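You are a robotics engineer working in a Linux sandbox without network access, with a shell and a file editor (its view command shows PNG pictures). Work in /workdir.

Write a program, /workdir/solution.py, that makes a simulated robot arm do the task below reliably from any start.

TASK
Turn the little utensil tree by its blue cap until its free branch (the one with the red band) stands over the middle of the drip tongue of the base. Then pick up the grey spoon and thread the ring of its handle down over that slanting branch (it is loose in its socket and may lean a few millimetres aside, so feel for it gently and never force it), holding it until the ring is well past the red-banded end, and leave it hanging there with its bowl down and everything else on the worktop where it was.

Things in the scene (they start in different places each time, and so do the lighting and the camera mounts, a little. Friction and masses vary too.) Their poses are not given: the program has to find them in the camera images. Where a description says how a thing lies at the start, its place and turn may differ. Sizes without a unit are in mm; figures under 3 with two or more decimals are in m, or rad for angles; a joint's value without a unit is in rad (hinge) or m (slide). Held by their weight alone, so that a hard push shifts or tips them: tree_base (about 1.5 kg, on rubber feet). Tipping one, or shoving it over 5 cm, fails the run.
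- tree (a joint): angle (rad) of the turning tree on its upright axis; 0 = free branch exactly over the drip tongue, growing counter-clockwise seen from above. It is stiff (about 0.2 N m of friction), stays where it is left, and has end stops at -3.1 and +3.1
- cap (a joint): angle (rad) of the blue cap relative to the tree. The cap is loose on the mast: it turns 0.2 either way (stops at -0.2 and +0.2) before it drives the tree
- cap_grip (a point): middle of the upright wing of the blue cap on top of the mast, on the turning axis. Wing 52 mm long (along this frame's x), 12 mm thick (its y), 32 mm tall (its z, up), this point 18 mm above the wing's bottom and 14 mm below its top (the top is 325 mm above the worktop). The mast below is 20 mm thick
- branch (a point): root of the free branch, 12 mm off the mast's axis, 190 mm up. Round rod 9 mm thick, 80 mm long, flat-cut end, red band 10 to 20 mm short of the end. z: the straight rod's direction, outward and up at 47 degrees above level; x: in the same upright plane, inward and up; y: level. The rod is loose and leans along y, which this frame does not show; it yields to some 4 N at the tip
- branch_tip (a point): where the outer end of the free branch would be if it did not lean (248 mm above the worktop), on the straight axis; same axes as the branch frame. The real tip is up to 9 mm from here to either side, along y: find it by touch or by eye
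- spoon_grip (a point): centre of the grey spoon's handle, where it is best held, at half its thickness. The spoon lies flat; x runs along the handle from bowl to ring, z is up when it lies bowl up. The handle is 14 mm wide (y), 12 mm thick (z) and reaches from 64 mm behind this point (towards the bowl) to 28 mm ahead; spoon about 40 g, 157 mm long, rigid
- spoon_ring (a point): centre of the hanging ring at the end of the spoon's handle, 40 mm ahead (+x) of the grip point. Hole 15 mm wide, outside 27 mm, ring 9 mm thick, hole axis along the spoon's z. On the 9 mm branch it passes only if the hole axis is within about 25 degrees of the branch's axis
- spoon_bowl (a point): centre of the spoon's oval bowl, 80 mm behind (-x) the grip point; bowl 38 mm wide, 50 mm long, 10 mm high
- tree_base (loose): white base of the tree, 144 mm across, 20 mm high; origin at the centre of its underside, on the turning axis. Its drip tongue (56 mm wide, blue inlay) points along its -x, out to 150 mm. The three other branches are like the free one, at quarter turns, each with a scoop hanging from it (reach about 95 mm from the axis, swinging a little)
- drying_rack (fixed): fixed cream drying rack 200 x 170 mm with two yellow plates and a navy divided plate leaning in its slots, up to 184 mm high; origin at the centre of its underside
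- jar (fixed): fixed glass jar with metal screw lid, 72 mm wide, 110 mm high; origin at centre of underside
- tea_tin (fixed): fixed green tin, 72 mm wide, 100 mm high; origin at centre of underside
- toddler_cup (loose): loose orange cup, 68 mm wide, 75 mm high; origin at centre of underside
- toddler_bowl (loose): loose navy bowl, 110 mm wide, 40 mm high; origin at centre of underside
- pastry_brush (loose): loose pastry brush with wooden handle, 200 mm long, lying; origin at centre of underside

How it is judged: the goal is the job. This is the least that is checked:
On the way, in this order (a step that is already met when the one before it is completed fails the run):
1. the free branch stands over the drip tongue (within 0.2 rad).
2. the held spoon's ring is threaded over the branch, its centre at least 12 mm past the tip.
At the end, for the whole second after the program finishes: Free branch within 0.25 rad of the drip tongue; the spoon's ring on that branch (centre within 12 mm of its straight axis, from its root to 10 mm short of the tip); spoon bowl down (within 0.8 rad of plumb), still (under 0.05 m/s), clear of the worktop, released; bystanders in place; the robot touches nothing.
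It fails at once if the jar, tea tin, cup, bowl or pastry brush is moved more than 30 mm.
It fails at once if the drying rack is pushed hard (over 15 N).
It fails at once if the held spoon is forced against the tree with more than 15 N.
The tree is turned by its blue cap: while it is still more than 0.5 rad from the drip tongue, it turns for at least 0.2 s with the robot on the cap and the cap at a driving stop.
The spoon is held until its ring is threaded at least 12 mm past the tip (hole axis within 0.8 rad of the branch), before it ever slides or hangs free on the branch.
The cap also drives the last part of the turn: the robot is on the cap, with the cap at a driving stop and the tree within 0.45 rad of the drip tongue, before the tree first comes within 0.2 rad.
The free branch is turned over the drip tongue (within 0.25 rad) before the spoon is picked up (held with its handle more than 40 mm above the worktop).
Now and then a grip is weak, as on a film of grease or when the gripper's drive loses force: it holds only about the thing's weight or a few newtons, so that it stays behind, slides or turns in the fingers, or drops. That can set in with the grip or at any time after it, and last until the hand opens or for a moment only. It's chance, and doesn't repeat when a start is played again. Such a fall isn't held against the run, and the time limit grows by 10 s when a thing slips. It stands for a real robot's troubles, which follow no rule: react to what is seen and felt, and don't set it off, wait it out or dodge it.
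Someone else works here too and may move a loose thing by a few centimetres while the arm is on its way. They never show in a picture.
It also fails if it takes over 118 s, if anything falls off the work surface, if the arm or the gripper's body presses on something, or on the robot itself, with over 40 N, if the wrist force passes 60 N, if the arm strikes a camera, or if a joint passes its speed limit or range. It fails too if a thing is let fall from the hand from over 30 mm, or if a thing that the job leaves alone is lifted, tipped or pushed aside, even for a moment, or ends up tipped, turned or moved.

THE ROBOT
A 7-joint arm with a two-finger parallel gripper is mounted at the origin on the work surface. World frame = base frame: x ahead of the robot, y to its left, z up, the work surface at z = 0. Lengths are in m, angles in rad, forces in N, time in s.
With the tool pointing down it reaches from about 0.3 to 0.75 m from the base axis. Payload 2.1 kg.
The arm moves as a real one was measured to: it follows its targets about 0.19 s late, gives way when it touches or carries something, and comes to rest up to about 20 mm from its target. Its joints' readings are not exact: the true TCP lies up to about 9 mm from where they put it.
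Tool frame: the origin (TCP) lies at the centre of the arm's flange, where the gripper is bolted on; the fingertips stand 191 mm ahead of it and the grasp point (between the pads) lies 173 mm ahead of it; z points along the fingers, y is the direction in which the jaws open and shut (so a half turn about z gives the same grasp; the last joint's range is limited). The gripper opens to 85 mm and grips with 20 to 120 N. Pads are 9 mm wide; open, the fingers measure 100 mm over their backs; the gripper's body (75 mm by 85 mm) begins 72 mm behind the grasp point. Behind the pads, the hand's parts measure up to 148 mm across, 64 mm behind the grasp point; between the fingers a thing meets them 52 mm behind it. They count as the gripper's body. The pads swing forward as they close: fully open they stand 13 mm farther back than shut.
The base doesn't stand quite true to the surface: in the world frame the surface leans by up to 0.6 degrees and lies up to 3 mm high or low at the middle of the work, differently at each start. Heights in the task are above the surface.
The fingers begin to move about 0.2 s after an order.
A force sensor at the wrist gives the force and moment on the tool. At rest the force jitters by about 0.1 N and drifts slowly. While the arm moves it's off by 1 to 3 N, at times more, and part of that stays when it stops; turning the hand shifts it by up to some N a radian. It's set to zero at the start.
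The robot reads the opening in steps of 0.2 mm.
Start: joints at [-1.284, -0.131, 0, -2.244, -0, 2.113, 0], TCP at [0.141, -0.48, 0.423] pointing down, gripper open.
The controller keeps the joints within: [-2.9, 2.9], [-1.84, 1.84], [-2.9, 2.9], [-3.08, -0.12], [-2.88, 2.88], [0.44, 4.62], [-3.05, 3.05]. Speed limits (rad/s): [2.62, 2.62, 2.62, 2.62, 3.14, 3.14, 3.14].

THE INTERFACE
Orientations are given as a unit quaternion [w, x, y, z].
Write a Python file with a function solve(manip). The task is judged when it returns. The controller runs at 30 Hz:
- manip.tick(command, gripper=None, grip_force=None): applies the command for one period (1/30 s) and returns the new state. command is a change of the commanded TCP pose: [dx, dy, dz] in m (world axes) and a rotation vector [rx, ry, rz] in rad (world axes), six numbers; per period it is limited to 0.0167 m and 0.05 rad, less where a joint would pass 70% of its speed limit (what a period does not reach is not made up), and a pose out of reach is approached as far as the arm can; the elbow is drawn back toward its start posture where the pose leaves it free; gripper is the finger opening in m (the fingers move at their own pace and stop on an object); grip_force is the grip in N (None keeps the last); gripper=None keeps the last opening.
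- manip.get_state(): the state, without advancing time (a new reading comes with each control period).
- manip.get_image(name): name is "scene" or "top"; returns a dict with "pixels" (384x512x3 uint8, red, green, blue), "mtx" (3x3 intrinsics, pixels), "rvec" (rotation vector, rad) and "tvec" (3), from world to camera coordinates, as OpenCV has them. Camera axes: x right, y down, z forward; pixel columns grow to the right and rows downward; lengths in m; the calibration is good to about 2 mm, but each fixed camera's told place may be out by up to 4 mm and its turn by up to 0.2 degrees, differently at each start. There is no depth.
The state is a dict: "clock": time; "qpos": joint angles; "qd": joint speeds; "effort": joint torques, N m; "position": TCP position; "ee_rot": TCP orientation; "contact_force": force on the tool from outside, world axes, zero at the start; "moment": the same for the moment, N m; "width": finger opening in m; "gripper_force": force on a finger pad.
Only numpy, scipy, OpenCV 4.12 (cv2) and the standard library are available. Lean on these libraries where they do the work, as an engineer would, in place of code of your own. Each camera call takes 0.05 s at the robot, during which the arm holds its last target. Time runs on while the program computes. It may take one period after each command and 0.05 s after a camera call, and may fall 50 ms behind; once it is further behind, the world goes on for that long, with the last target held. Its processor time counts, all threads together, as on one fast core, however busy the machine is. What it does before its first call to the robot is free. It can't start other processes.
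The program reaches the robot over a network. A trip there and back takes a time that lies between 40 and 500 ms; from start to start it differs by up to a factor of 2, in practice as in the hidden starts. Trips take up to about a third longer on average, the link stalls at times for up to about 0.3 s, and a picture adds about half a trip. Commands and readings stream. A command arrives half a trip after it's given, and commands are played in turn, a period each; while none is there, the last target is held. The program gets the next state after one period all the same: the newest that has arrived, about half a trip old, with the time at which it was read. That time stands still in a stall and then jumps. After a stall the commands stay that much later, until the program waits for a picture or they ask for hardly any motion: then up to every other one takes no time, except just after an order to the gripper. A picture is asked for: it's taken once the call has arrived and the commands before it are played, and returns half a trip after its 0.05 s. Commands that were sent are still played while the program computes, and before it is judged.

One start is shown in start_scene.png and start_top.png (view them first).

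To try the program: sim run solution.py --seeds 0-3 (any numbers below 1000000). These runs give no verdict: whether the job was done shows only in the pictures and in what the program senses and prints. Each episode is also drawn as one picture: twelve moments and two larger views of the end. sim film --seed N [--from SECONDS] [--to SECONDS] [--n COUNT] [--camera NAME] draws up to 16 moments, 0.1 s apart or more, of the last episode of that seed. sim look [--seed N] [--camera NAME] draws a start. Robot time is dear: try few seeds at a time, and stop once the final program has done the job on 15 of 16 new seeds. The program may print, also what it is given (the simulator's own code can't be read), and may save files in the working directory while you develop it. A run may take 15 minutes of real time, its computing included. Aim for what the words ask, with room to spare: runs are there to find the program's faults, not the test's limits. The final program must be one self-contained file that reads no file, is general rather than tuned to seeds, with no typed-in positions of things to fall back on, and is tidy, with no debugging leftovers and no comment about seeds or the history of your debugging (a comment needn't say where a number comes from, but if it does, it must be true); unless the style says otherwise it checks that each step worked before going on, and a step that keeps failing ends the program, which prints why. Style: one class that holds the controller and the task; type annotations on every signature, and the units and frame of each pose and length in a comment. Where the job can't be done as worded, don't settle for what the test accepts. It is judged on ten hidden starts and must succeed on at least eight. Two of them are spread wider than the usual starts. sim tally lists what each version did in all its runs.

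```bash
cd /workdir; ls -la; sim --help; nproc; python3 -V
```

View /workdir/start_scene.png

View /workdir/start_top.png

```text
total 548
drwxr-xr-x  3 agent agent   4096 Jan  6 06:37 .
drwxr-xr-x 23 root  root    4096 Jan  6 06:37 ..
drwxr-xr-x  2 agent agent   4096 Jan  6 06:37 pics
-rw-r--r--  1 agent agent 283761 Jan  1  1970 start_scene.png
-rw-r--r--  1 agent agent 258494 Jan  1  1970 start_top.png
usage: sim [-h] {run,look,film,tally} ...

positional arguments:
  {run,look,film,tally}

options:
  -h, --help            show this help message and exit
4
Python 3.13.15
```

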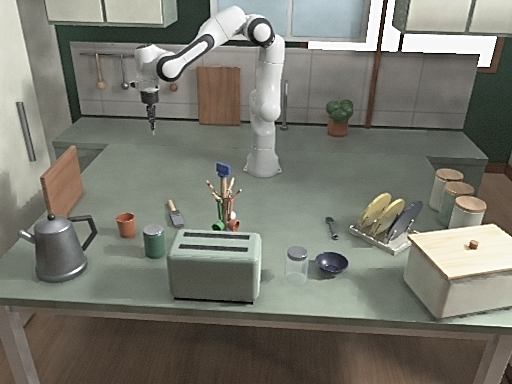

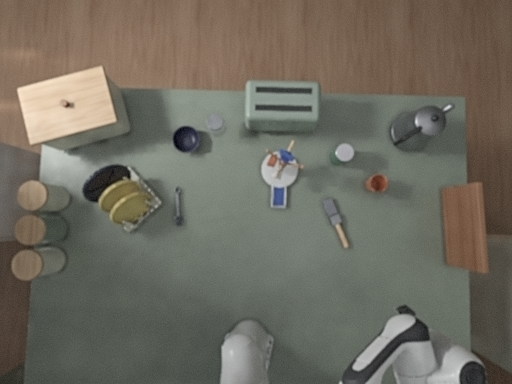

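```bash
cd /workdir; for c in run look film tally; do sim $c --help; done; ls pics; python3 -c "import scipy,numpy,cv2;print(scipy.__version__,numpy.__version__,cv2.__version__)"; pip list 2>/dev/null
```

```bash
cd /workdir; python3 -c "
import cv2
a=cv2.imread('start_scene.png')[140:260,170:370];b=cv2.imread('start_top.png')[120:240,150:350]
import numpy as np
cv2.imwrite('z.png',cv2.resize(np.vstack([a,b]),None,fx=6,fy=6,interpolation=cv2.INTER_CUBIC))"
```

View /workdir/z.png

```text
usage: sim run [-h] [--seeds SEEDS] [--film] program

positional arguments:
  program

options:
  -h, --help     show this help message and exit
  --seeds SEEDS
  --film
usage: sim look [-h] [--seed SEED] [--camera CAMERA]

options:
  -h, --help       show this help message and exit
  --seed SEED
  --camera CAMERA
usage: sim film [-h] [--seed SEED] [--from START] [--to STOP] [--n N]
                [--camera CAMERA]

options:
  -h, --help       show this help message and exit
  --seed SEED
  --from START
  --to STOP
  --n N
  --camera CAMERA
usage: sim tally [-h] [program]

positional arguments:
  program

options:
  -h, --help  show this help message and exit
1.16.1 2.3.5 4.12.0
```

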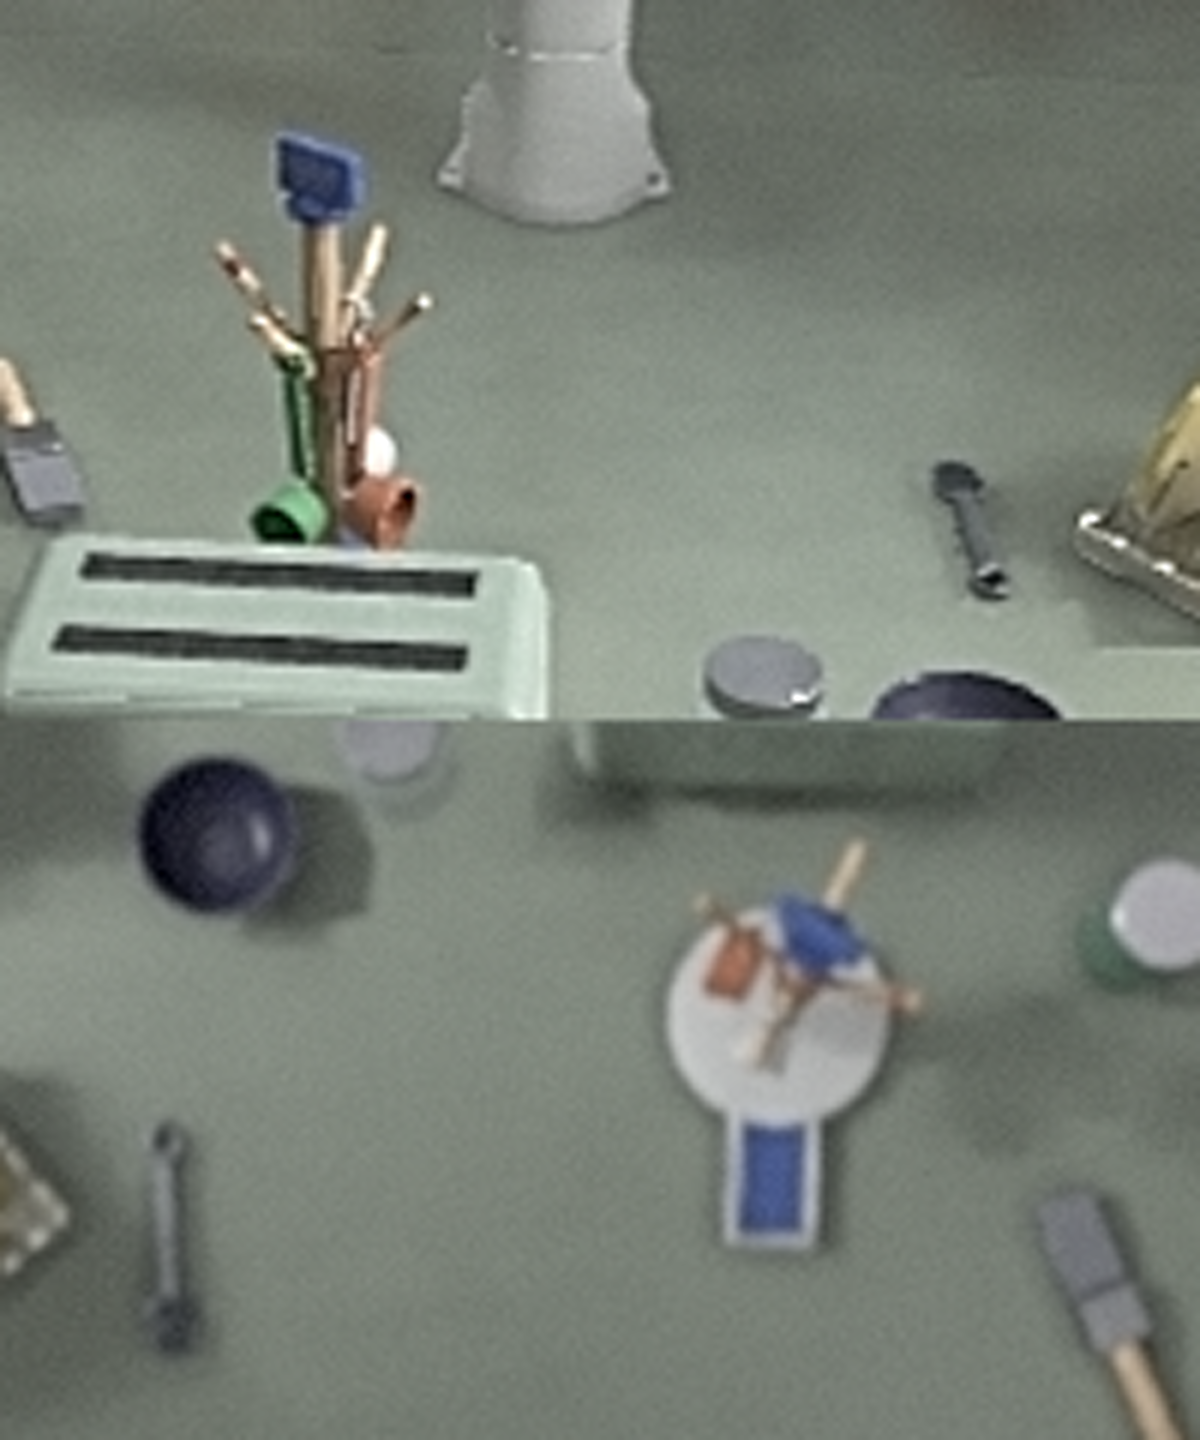

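```bash
cd /workdir; time sim look --seed 1; sim look --seed 1 --camera top;  sim look --seed 1 --camera foo; ls -la pics; sim tally
```

```text
picture: /workdir/pics/look_1.png
picture: /workdir/pics/look_2.png
total 536
drwxr-xr-x 2 agent agent   4096 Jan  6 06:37 .
drwxr-xr-x 3 agent agent   4096 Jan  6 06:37 ..
-rw-r--r-- 1 agent agent 280036 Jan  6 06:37 look_1.png
-rw-r--r-- 1 agent agent 257211 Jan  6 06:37 look_2.png
no runs yet

real	0m2.243s
user	0m0.021s
sys	0m0.008s
refused: cameras: scene, top
```

```bash
cd /workdir; mkdir -p data; cat > cap.py <<'E'
import pickle,time,os
def solve(manip):
    out=[];ts=[]
    for i in range(3):
        for n in('top','scene'):
            out.append((n,manip.get_image(n))); ts.append(manip.get_state()['clock'])
    k=len([f for f in os.listdir('/workdir/data') if f.startswith('cap')])
    s=manip.get_state()
    fn='/workdir/data/cap_%d.pkl'%time.time_ns()
    pickle.dump(out,open(fn,'wb'))
    print(fn,ts)
    if k==0: print(s,[{a:b for a,b in o[1].items() if a!='pixels'} for o in out[:2]])
E
time sim run cap.py --seeds 0-11; ls data pics
```

```text
seed 0: ran (3.84 s)
  peaks (forces smoothed over 0.04 s; joint_speed as a share of its limit): {'wrist_N': 0.05, 'joint_speed': 0.0}
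  printed:
    /workdir/data/cap_1799217530168799141.pkl [0.2667, 0.7167, 1.1417, 1.5667, 2.0083, 2.4167]
seed 1: ran (4.56 s)
  peaks (forces smoothed over 0.04 s; joint_speed as a share of its limit): {'wrist_N': 0.05, 'joint_speed': 0.0}
  printed:
    /workdir/data/cap_1799217530118236976.pkl [0.375, 0.8833, 1.4417, 2.05, 2.5583, 3.0917]
seed 2: ran (3.6 s)
  peaks (forces smoothed over 0.04 s; joint_speed as a share of its limit): {'wrist_N': 0.05, 'joint_speed': 0.0}
  printed:
    /workdir/data/cap_1799217530108696851.pkl [0.2583, 0.6667, 1.0417, 1.4, 1.8167, 2.1833]
    {'clock': 2.1833, 'qpos': array([-1.28402309e+00, -1.28409415e-01, -1.69820723e-05, -2.24487005e+00,
            3.18222432e-06,  2.11263797e+00, -4.68197540e-05]), 'qd': array([-0.00039611, -0.00042491, -0.00020824, -0.0001387 , -0.00037763,
           -0.00019249, -0.00033909]), 'effort': array([-9.77753931e-02, -2.67534444e+01, -2.32071143e-01,  2.35629644e+01,
            6.81591970e-01,  2.51540306e+00, -1.59220563e-02]), 'position': array([ 0.14142066, -0.47958122,  0.42083033]), 'ee_rot': array([-0.00114653,  0.80089987, -0.59879524, -0.00152927]), 'contact_force': array([ 0.10276178, -0.02724193,  0.03608816]), 'moment': array([0.00739289, 0.00143047, 0.00353822]), 'gripper_force': 0.0, 'width': 0.085466} [{'mtx': array([[337.5746897 ,   0.        , 256.42124805],
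           [  0.        , 337.5746897 , 192.13524721],
           [  0.        ,   0.        ,   1.        ]]), 'rvec': array([ 2.20016804, -2.16573445,  0.12166467]), 'tvec': array([-0.02752663,  0.58768432,  1.30339293])}, {'mtx': array([[452.71739922,   0.        , 254.84563256],
           [  0.        , 452.71739922, 193.28058236],
           [  0.        ,   0.        ,   1.        ]]), 'rvec': array([ 1.53761896,  1.61268694, -0.97723621]), 'tvec': array([ 0.05145531, -0.11608596,  2.17853022])}]
seed 3: ran (4.53 s)
  peaks (forces smoothed over 0.04 s; joint_speed as a share of its limit): {'wrist_N': 0.06, 'joint_speed': 0.0}
  printed:
    /workdir/data/cap_1799217530525046082.pkl [0.375, 0.9167, 1.4583, 2.0083, 2.525, 3.0667]
seed 4: ran (4.6 s)
  peaks (forces smoothed over 0.04 s; joint_speed as a share of its limit): {'wrist_N': 0.07, 'joint_speed': 0.0}
  printed:
    /workdir/data/cap_1799217535999596730.pkl [0.3583, 0.9083, 1.4333, 2.025, 2.5917, 3.1417]
seed 5: ran (4.23 s)
  peaks (forces smoothed over 0.04 s; joint_speed as a share of its limit): {'wrist_N': 0.06, 'joint_speed': 0.0}
  printed:
    /workdir/data/cap_1799217535889346205.pkl [0.3417, 0.8333, 1.3, 1.7833, 2.2833, 2.7917]
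seed 6: ran (3.47 s)
  peaks (forces smoothed over 0.04 s; joint_speed as a share of its limit): {'wrist_N': 0.07, 'joint_speed': 0.0}
  printed:
    /workdir/data/cap_1799217535202018761.pkl [0.225, 0.5583, 0.8917, 1.425, 1.75, 2.0667]
seed 7: ran (3.45 s)
  peaks (forces smoothed over 0.04 s; joint_speed as a share of its limit): {'wrist_N': 0.04, 'joint_speed': 0.0}
  printed:
    /workdir/data/cap_1799217536198782246.pkl [0.2583, 0.5917, 0.9583, 1.325, 1.6833, 2.0417]
seed 8: ran (4.18 s)
  peaks (forces smoothed over 0.04 s; joint_speed as a share of its limit): {'wrist_N': 0.05, 'joint_speed': 0.0}
  printed:
    /workdir/data/cap_1799217540672248922.pkl [0.325, 0.8417, 1.2833, 1.725, 2.175, 2.75]
seed 9: ran (3.83 s)
  peaks (forces smoothed over 0.04 s; joint_speed as a share of its limit): {'wrist_N': 0.06, 'joint_speed': 0.0}
  printed:
    /workdir/data/cap_1799217541283926924.pkl [0.3, 0.7167, 1.1417, 1.5667, 1.9833, 2.4083]
seed 10: ran (3.84 s)
  peaks (forces smoothed over 0.04 s; joint_speed as a share of its limit): {'wrist_N': 0.07, 'joint_speed': 0.0}
  printed:
    /workdir/data/cap_1799217541505745684.pkl [0.3, 0.7167, 1.1667, 1.6083, 2.0083, 2.425]
seed 11: ran (3.91 s)
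  peaks (forces smoothed over 0.04 s; joint_speed as a share of its limit): {'wrist_N': 0.04, 'joint_speed': 0.0}
  printed:
    /workdir/data/cap_1799217541838570300.pkl [0.3083, 0.725, 1.1417, 1.6, 2.0583, 2.4833]
12 run
data:
cap_1799217530108696851.pkl
cap_1799217530118236976.pkl
cap_1799217530168799141.pkl
cap_1799217530525046082.pkl
cap_1799217535202018761.pkl
cap_1799217535889346205.pkl
cap_1799217535999596730.pkl
cap_1799217536198782246.pkl
cap_1799217540672248922.pkl
cap_1799217541283926924.pkl
cap_1799217541505745684.pkl
cap_1799217541838570300.pkl

pics:
look_1.png
look_2.png

real	0m17.383s
user	0m0.018s
sys	0m0.009s
```

```bash
cd /workdir/data; i=0; for k in 30168799141 30118236976 30108696851 30525046082 35999596730 35889346205 35202018761 36198782246 40672248922 41283926924 41505745684 41838570300; do mv cap_*$k.pkl s$i.pkl; i=$((i+1)); done; cd ..; python3 -c "
import pickle,cv2,numpy as np
T=[];S=[]
for i in range(12):
    d=pickle.load(open(f'data/s{i}.pkl','rb'))
    for n,im in d[:2]:
        R=cv2.Rodrigues(im['rvec'])[0];print(i,n,(-R.T@im['tvec']).round(3),R[2].round(2),im['mtx'][0].round(1),end=' | ')
    print(np.std(d[0][1]['pixels'].astype(float)-d[2][1]['pixels'])/1.41,np.std(d[1][1]['pixels'].astype(float)-d[3][1]['pixels'])/1.41)
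    T.append(d[0][1]['pixels'][60:290,60:460,::-1]);S.append(d[1][1]['pixels'][110:340,50:450,::-1])
g=lambda L:np.vstack([np.hstack(L[i:i+3]) for i in range(0,12,3)])
cv2.imwrite('z.png',cv2.resize(g(T),None,fx=1.6,fy=1.6,interpolation=cv2.INTER_CUBIC));cv2.imwrite('z2.png',cv2.resize(g(S),None,fx=1.6,fy=1.6,interpolation=cv2.INTER_CUBIC))"
```

View /workdir/z.png

View /workdir/z2.png

```text
0 top [ 0.473 -0.02   1.33 ] [ 0.09  0.   -1.  ] [337.6   0.  256.4] | 0 scene [1.952 0.071 0.947] [-0.88 -0.04 -0.48] [452.7   0.  254.8] | 2.4075282149830053 2.4057164875575787
1 top [ 0.469 -0.002  1.351] [ 0.09 -0.   -1.  ] [337.6   0.  256.4] | 1 scene [1.962 0.055 0.896] [-0.89 -0.03 -0.46] [452.7   0.  254.8] | 2.3692035764516963 2.265335181276568
2 top [0.465 0.006 1.352] [ 0.09 -0.02 -1.  ] [337.6   0.  256.4] | 2 scene [1.971 0.075 0.935] [-0.88 -0.06 -0.48] [452.7   0.  254.8] | 2.3680141216237645 2.3081505298413862
3 top [ 0.467 -0.005  1.351] [ 0.07  0.01 -1.  ] [337.6   0.  256.4] | 3 scene [1.961 0.063 0.945] [-0.87 -0.05 -0.48] [452.7   0.  254.8] | 2.3753295517652 2.301137896032181
4 top [ 0.466 -0.013  1.358] [ 0.09  0.01 -1.  ] [337.6   0.  256.4] | 4 scene [1.974 0.093 0.926] [-0.89 -0.05 -0.46] [452.7   0.  254.8] | 2.3122643819505213 2.331448765397874
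5 top [ 0.467 -0.002  1.34 ] [ 0.08 -0.01 -1.  ] [337.6   0.  256.4] | 5 scene [1.958 0.055 0.931] [-0.88 -0.04 -0.47] [452.7   0.  254.8] | 2.446810766149395 2.4451514276488693
6 top [ 0.504 -0.019  1.345] [ 0.06  0.   -1.  ] [337.6   0.  256.4] | 6 scene [1.96  0.068 0.93 ] [-0.88 -0.04 -0.47] [452.7   0.  254.8] | 2.564274359965066 2.454973016104958
7 top [ 0.449 -0.022  1.334] [ 0.1   0.02 -0.99] [337.6   0.  256.4] | 7 scene [1.943 0.05  0.915] [-0.88 -0.04 -0.47] [452.7   0.  254.8] | 2.51129836694643 2.574728464438073
8 top [0.493 0.009 1.344] [ 0.07 -0.03 -1.  ] [337.6   0.  256.4] | 8 scene [1.988 0.075 0.901] [-0.9  -0.06 -0.44] [452.7   0.  254.8] | 2.480948805140956 2.361277318697857
9 top [4.750e-01 1.000e-03 1.353e+00] [ 0.09 -0.01 -1.  ] [337.6   0.  256.4] | 9 scene [1.967 0.086 0.908] [-0.89 -0.05 -0.45] [452.7   0.  254.8] | 2.494605802213992 2.296237521154088
10 top [ 0.503 -0.016  1.362] [ 0.04 -0.   -1.  ] [337.6   0.  256.4] | 10 scene [1.962 0.076 0.921] [-0.88 -0.05 -0.48] [452.7   0.  254.8] | 2.4124653286826656 2.330433871045719
11 top [ 0.459 -0.006  1.357] [ 0.09  0.01 -1.  ] [337.6   0.  256.4] | 11 scene [1.944 0.096 0.933] [-0.88 -0.06 -0.47] [452.7   0.  254.8] | 2.369960568813796 2.251729132549693
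```

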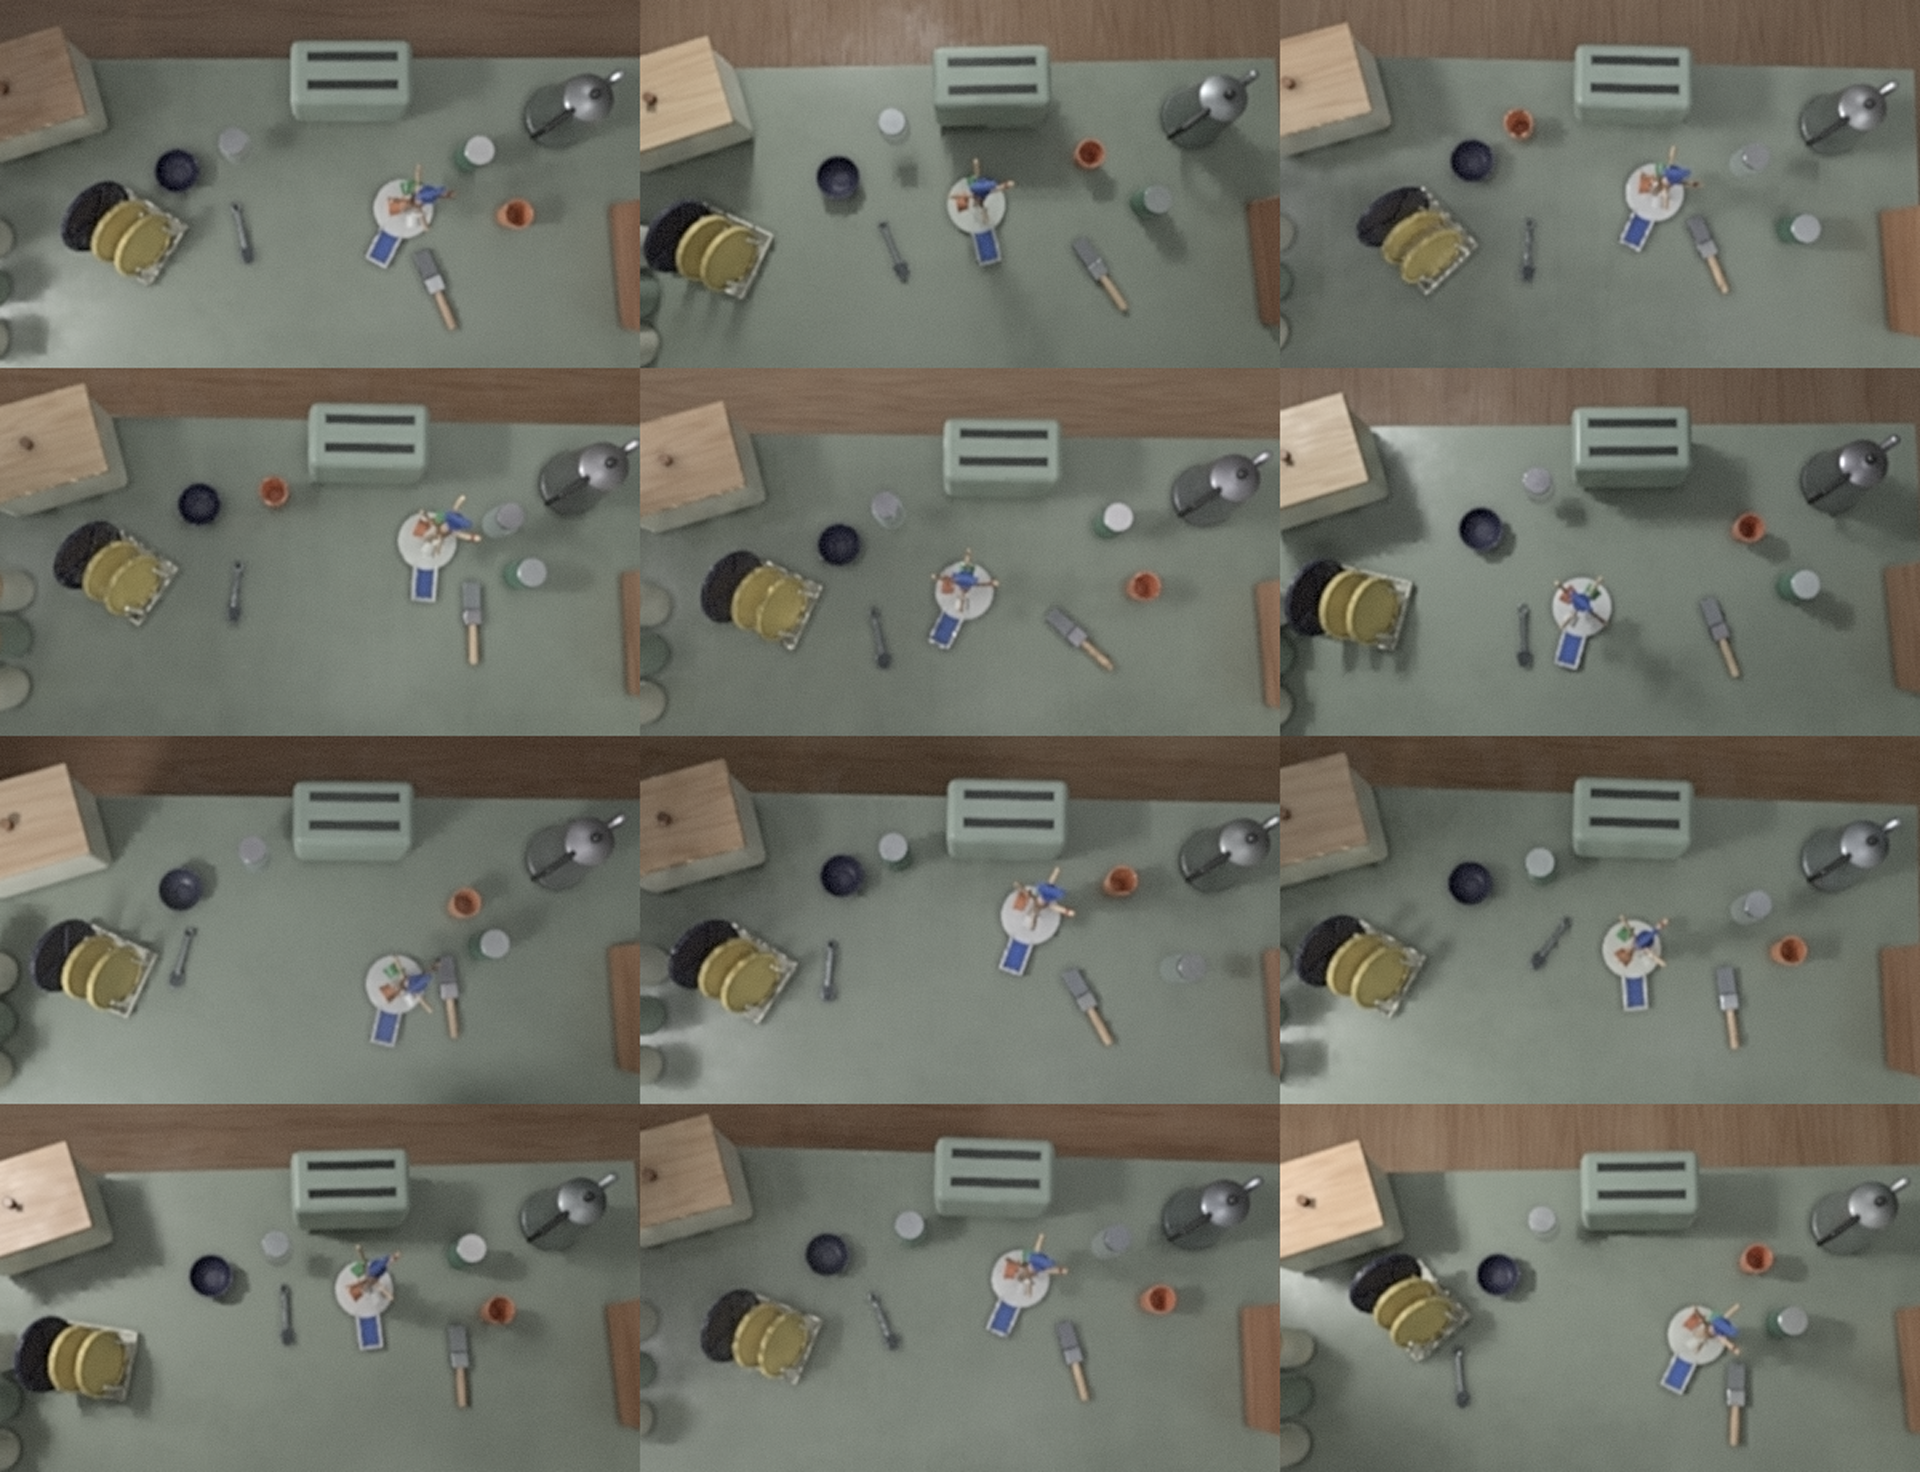

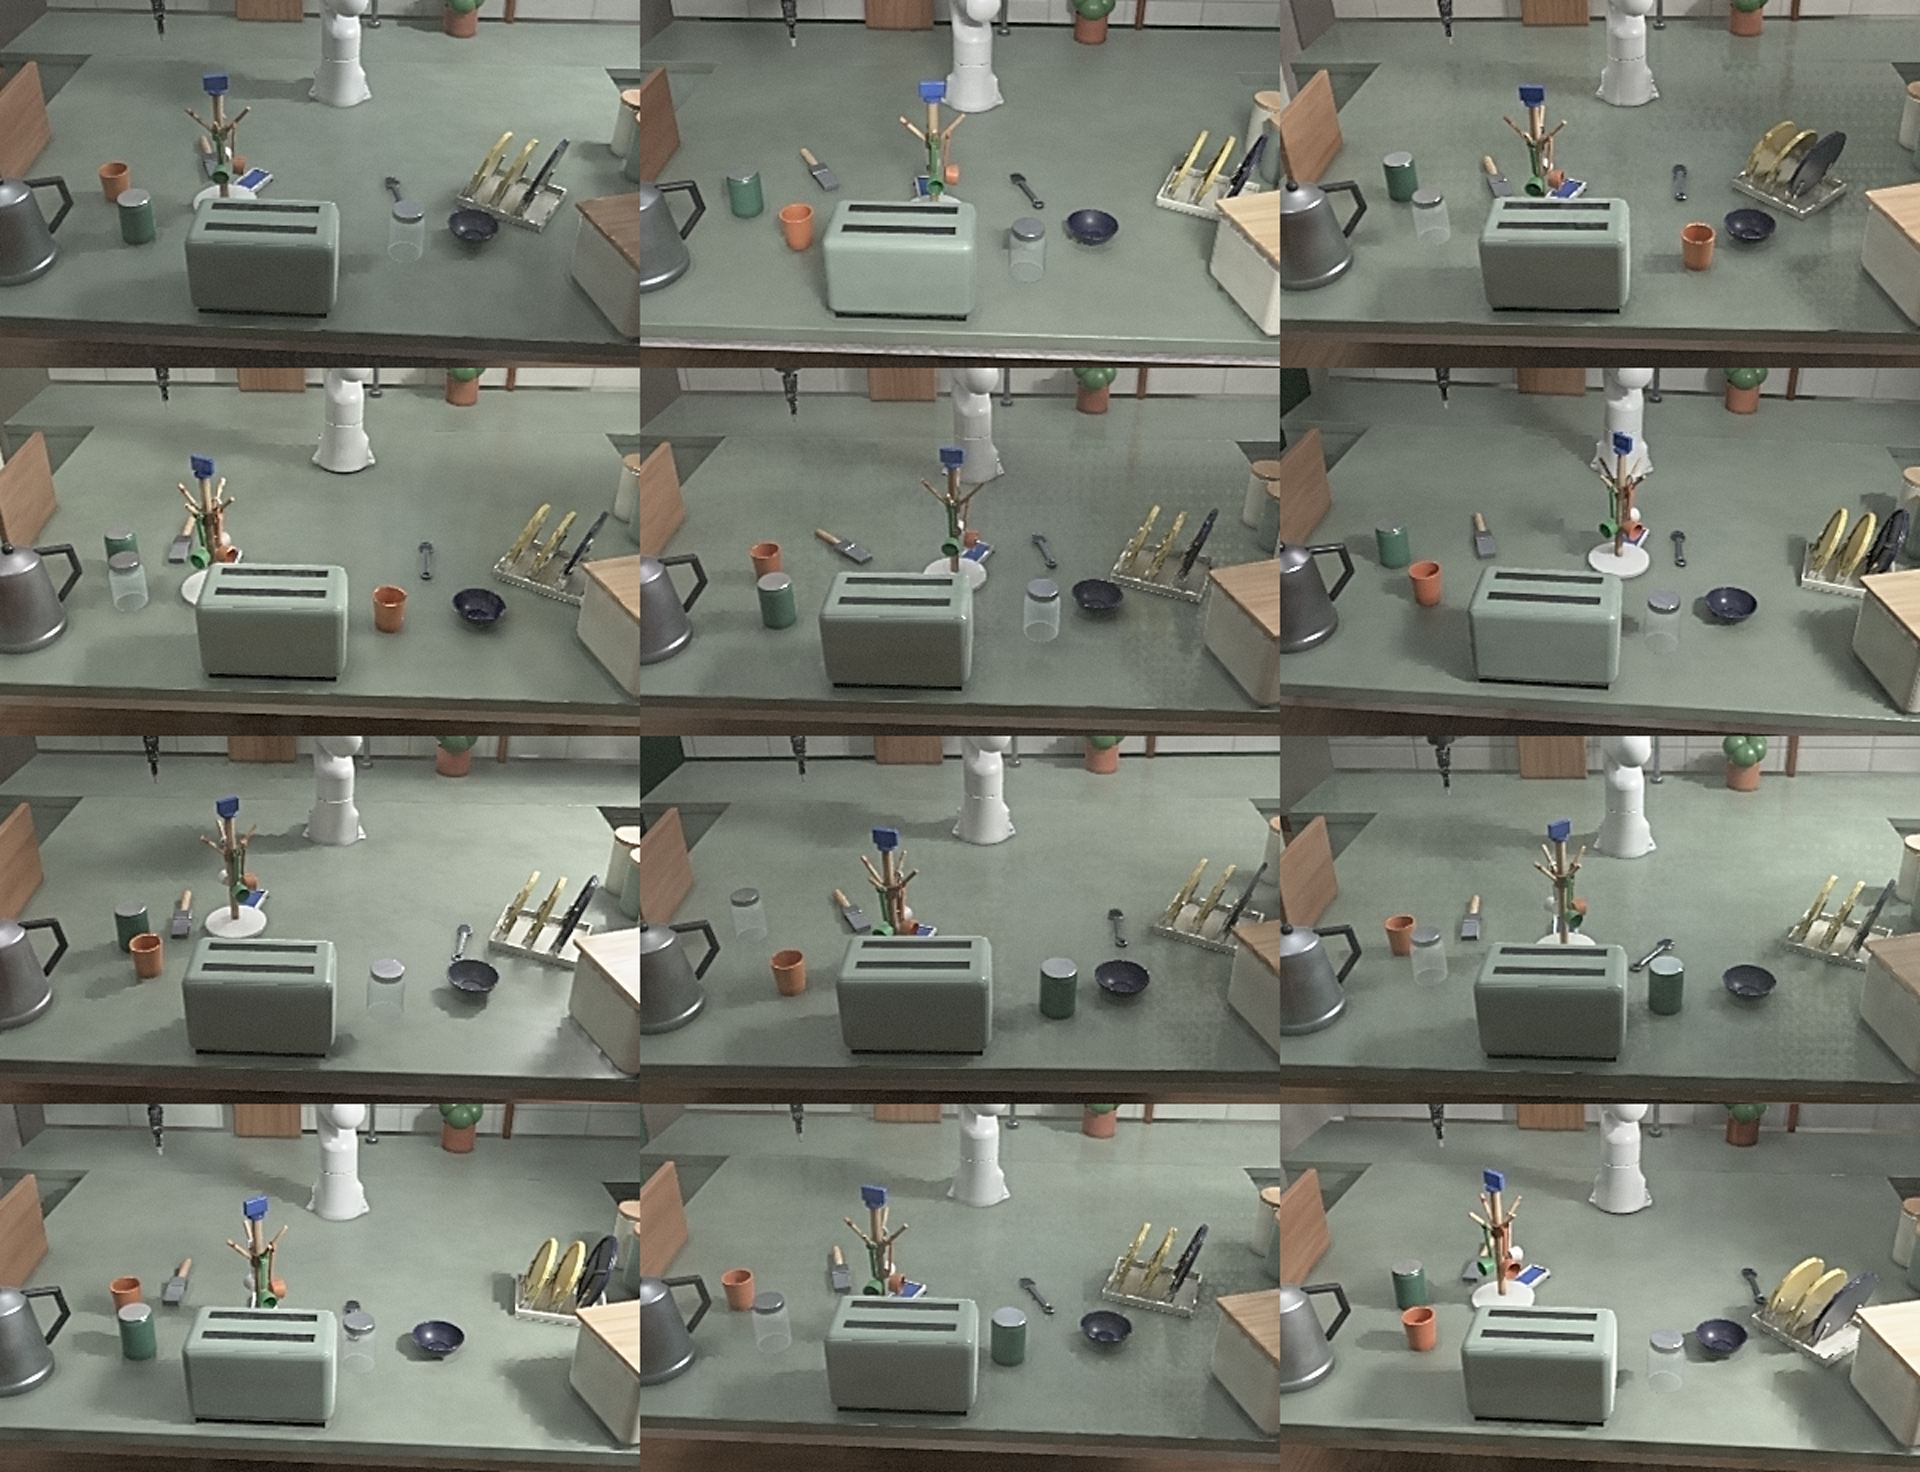

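```bash
cd /workdir; cat > u.py <<'E'
import pickle,cv2,numpy as np
def load(i):
    d=pickle.load(open(f'data/s{i}.pkl','rb'));o={}
    for n in('top','scene'):
        L=[im for m,im in d if m==n];o[n]=dict(L[0]);o[n]['avg']=np.mean([l['pixels'] for l in L],0)
    return o
def crop(im,c,w,h,f):
    return cv2.resize(cv2.getRectSubPix(np.ascontiguousarray(im[:,:,::-1]).astype(np.uint8),(w,h),(float(round(c[0]))+.5,float(round(c[1]))+.5)),None,fx=f,fy=f,interpolation=cv2.INTER_CUBIC)
def grid(L,n):
    L=list(L)
    while len(L)%n:L.append(L[0]*0)
    return np.vstack([np.hstack(L[i:i+n]) for i in range(0,len(L),n)])
E
python3 -c "
from u import *
tp=[(410,205),(980,200),(1660,190),(432,540),(965,590),(1582,605),(400,985),(1035,910),(1635,948),(368,1285),(1025,1275),(1700,1335)]
sp=[(242,232),(893,250),(1528,250),(236,592),(880,638),(1524,635),(183,955),(830,970),(1552,943),(287,1315),(884,1320),(1460,1377)]
T=[];S=[]
for i in range(12):
    o=load(i);f=lambda p:((p[0]%640)/1.6+60,(p[1]%368)/1.6+60)
    T.append(crop(o['top']['avg'],np.add(f(tp[i]),(0,5)),68,76,7));S.append(crop(o['top']['avg'],f(sp[i]),36,52,9))
cv2.imwrite('z.png',grid(T,4));cv2.imwrite('z2.png',grid(S,6))"
```

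View /workdir/z.png

View /workdir/z2.png

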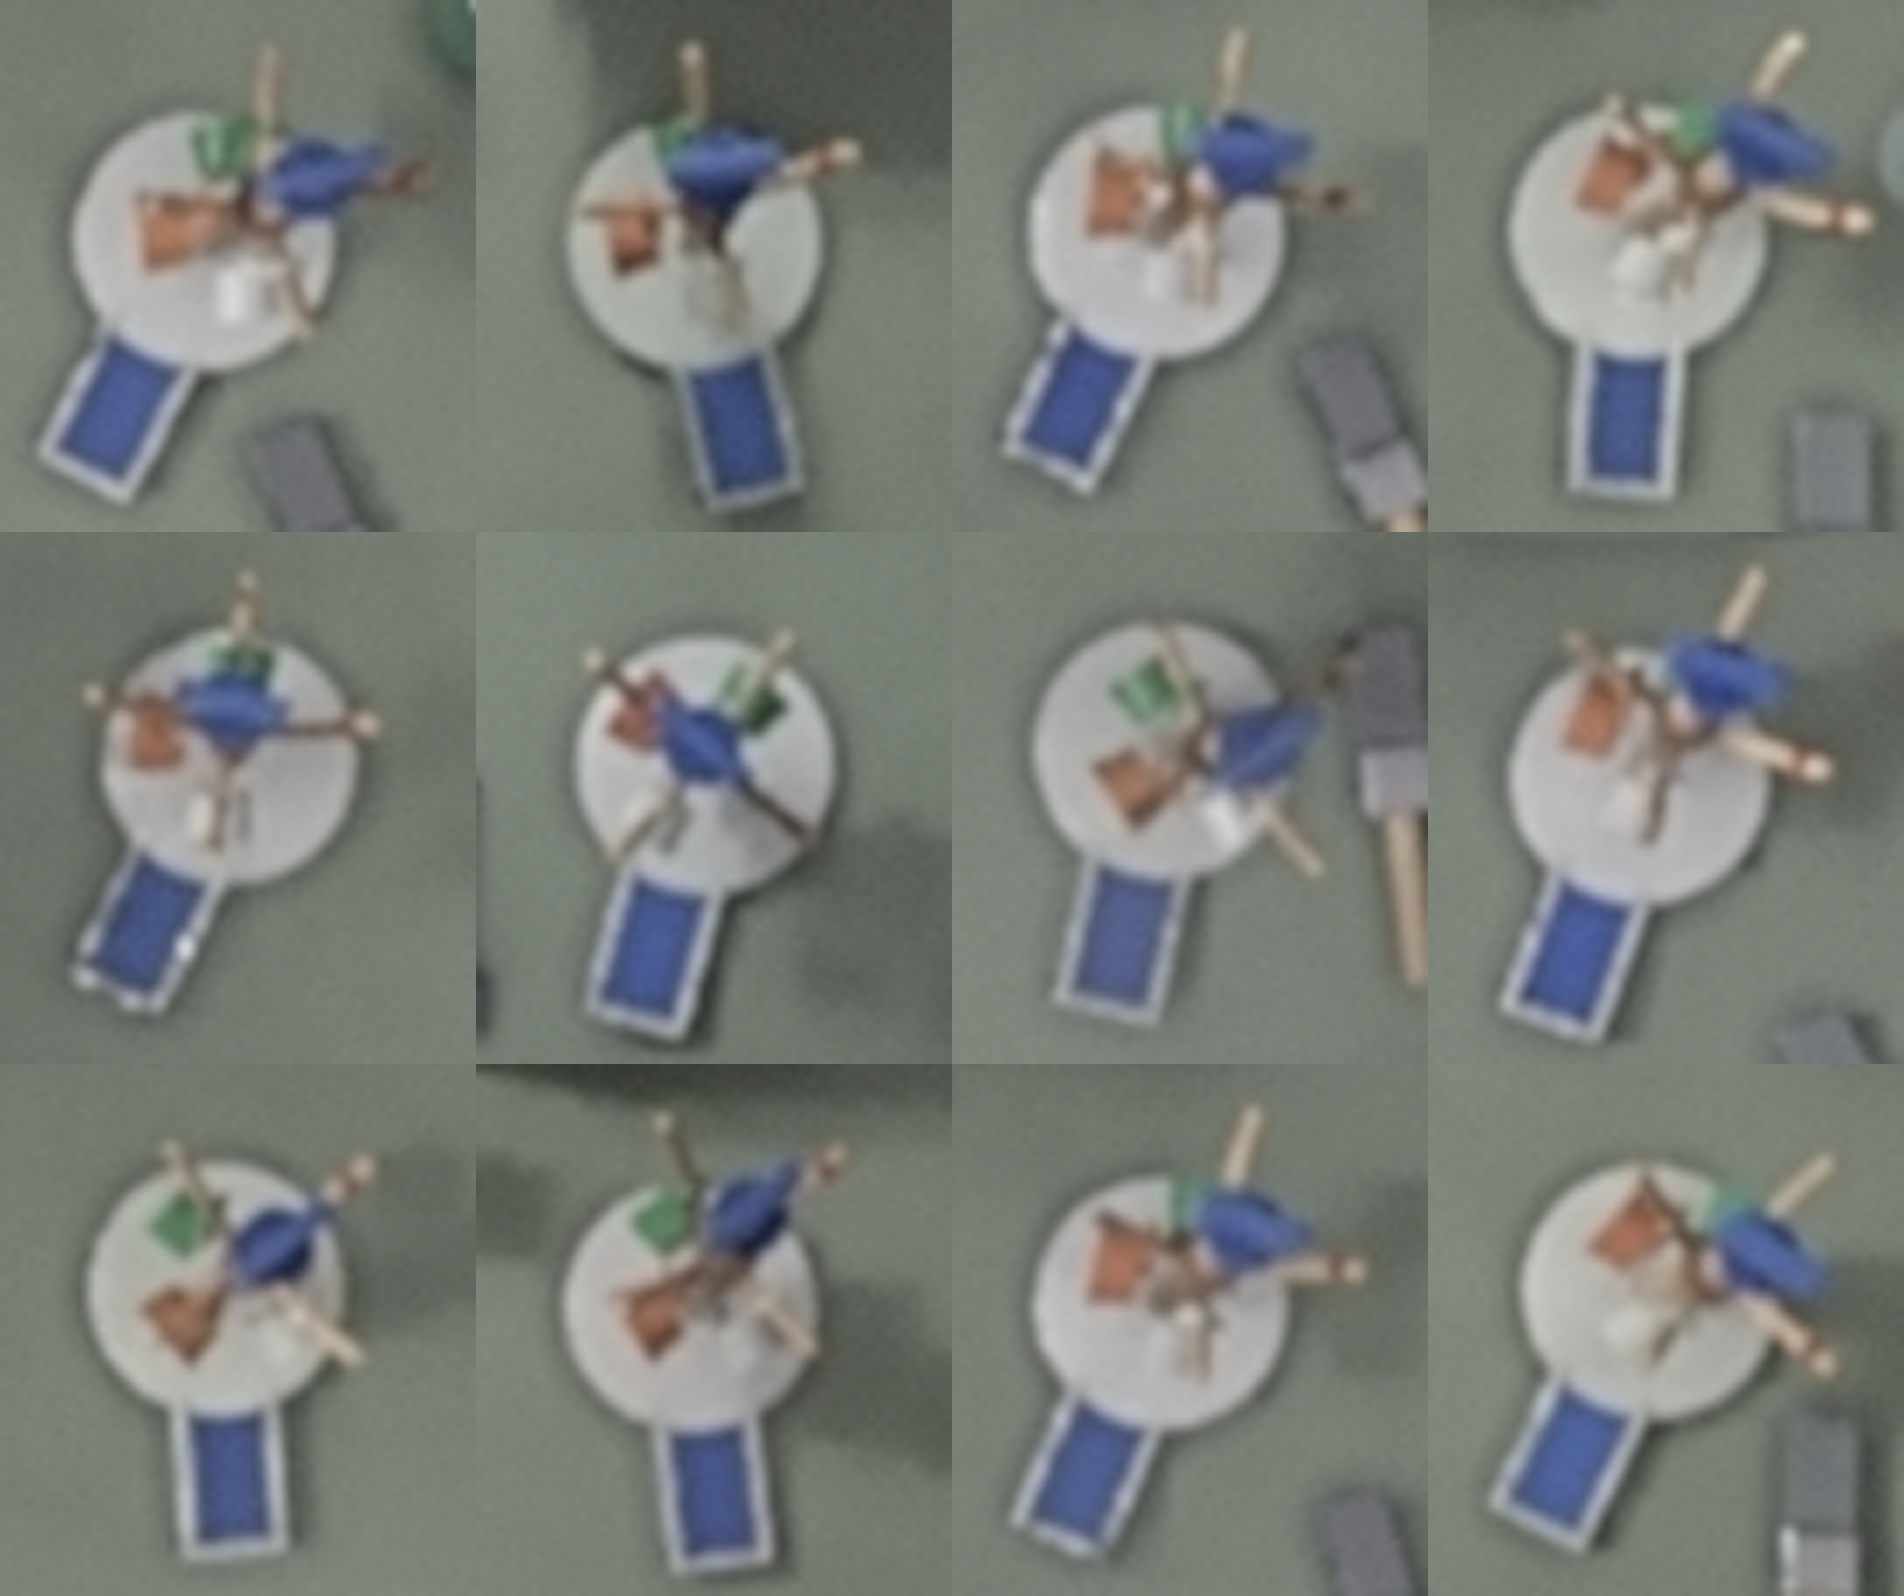

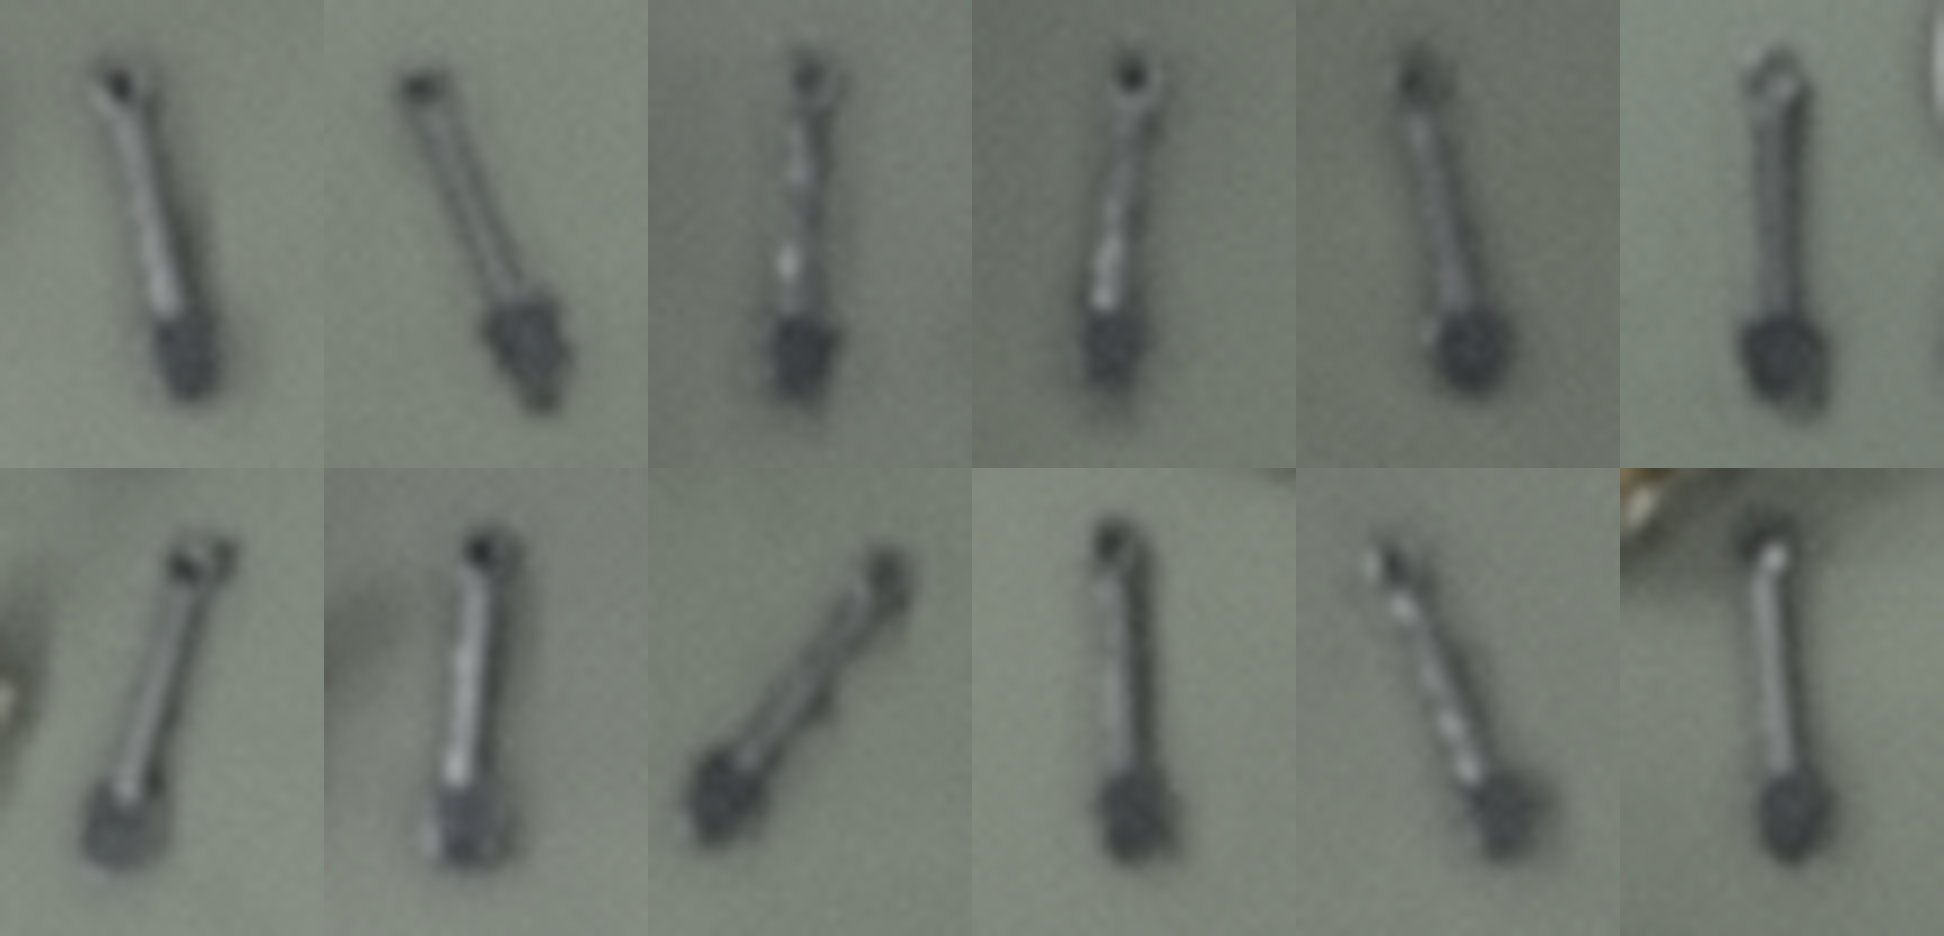

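```bash
cd /workdir; cat > exp1.py <<'E'
import pickle,numpy as np
from scipy.spatial.transform import Rotation as Ro
def solve(m):
    s=m.get_state(); log=[];ims=[]
    P=s['position'].copy(); R=Ro.from_quat(s['ee_rot'],scalar_first=True)
    tag=['']
    def tick(p,r,g=None):
        nonlocal P,R
        s=m.tick(np.r_[p-P,(r*R.inv()).as_rotvec()],g); P=p;R=r
        log.append(dict(s,P=P,R=R.as_quat(scalar_first=True),tag=tag[0],g=g))
    def go(p,r,T,smooth=True):
        p0,r0=P,R;rv=(r*r0.inv()).as_rotvec();n=int(T*30)
        for i in range(1,n+1):
            u=i/n
            if smooth:u=u*u*(3-2*u)
            tick(p0+(p-p0)*u,Ro.from_rotvec(rv*u)*r0)
    def wait(T,g=None):
        for i in range(int(T*30)):tick(P,R,g)
    def pics():
        ims.append((m.get_image('top'),m.get_image('scene'),m.get_state()))
    down=Ro.from_matrix(np.diag([1.,-1,-1]))
    wait(.5)
    go(np.array([.45,-.1,.6]),down,3);wait(1.5);pics()
    for g in(.04,.012,0,.085):wait(1.2,g)
    for w in np.linspace(.085,.02,60):tick(P,R,w)
    wait(1,.014)
    Rt=Ro.from_rotvec([0,-np.radians(43),0])*down
    go(np.array([.27,-.1,.40]),Rt,2.5);wait(1.5);pics()
    A=Rt.as_matrix()
    for k in range(3):
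        for v in(.005,.015):
            for sg in(1,-1):
                go(P+sg*A[:,k]*.025,R,.025/v,False);wait(1.)
    for k in range(2):
        for j in range(5):go(P+A[:,k]*.002,R,.1);wait(1.)
    pics()
    pickle.dump((log,ims),open('/workdir/data/exp1.pkl','wb'))
E
sim run exp1.py --seeds 1; python3 -c "import matplotlib"
```

```text
seed 1: ran (84.52 s, 0.07 s of it while the program computed)
  peaks (forces smoothed over 0.04 s; joint_speed as a share of its limit): {'wrist_N': 0.69, 'joint_speed': 0.65}
seed 1 drawn, picture: /workdir/pics/film_13_1.png
1 run
Traceback (most recent call last):
  File "<string>", line 1, in <module>
    import matplotlib
ModuleNotFoundError: No module named 'matplotlib'
```

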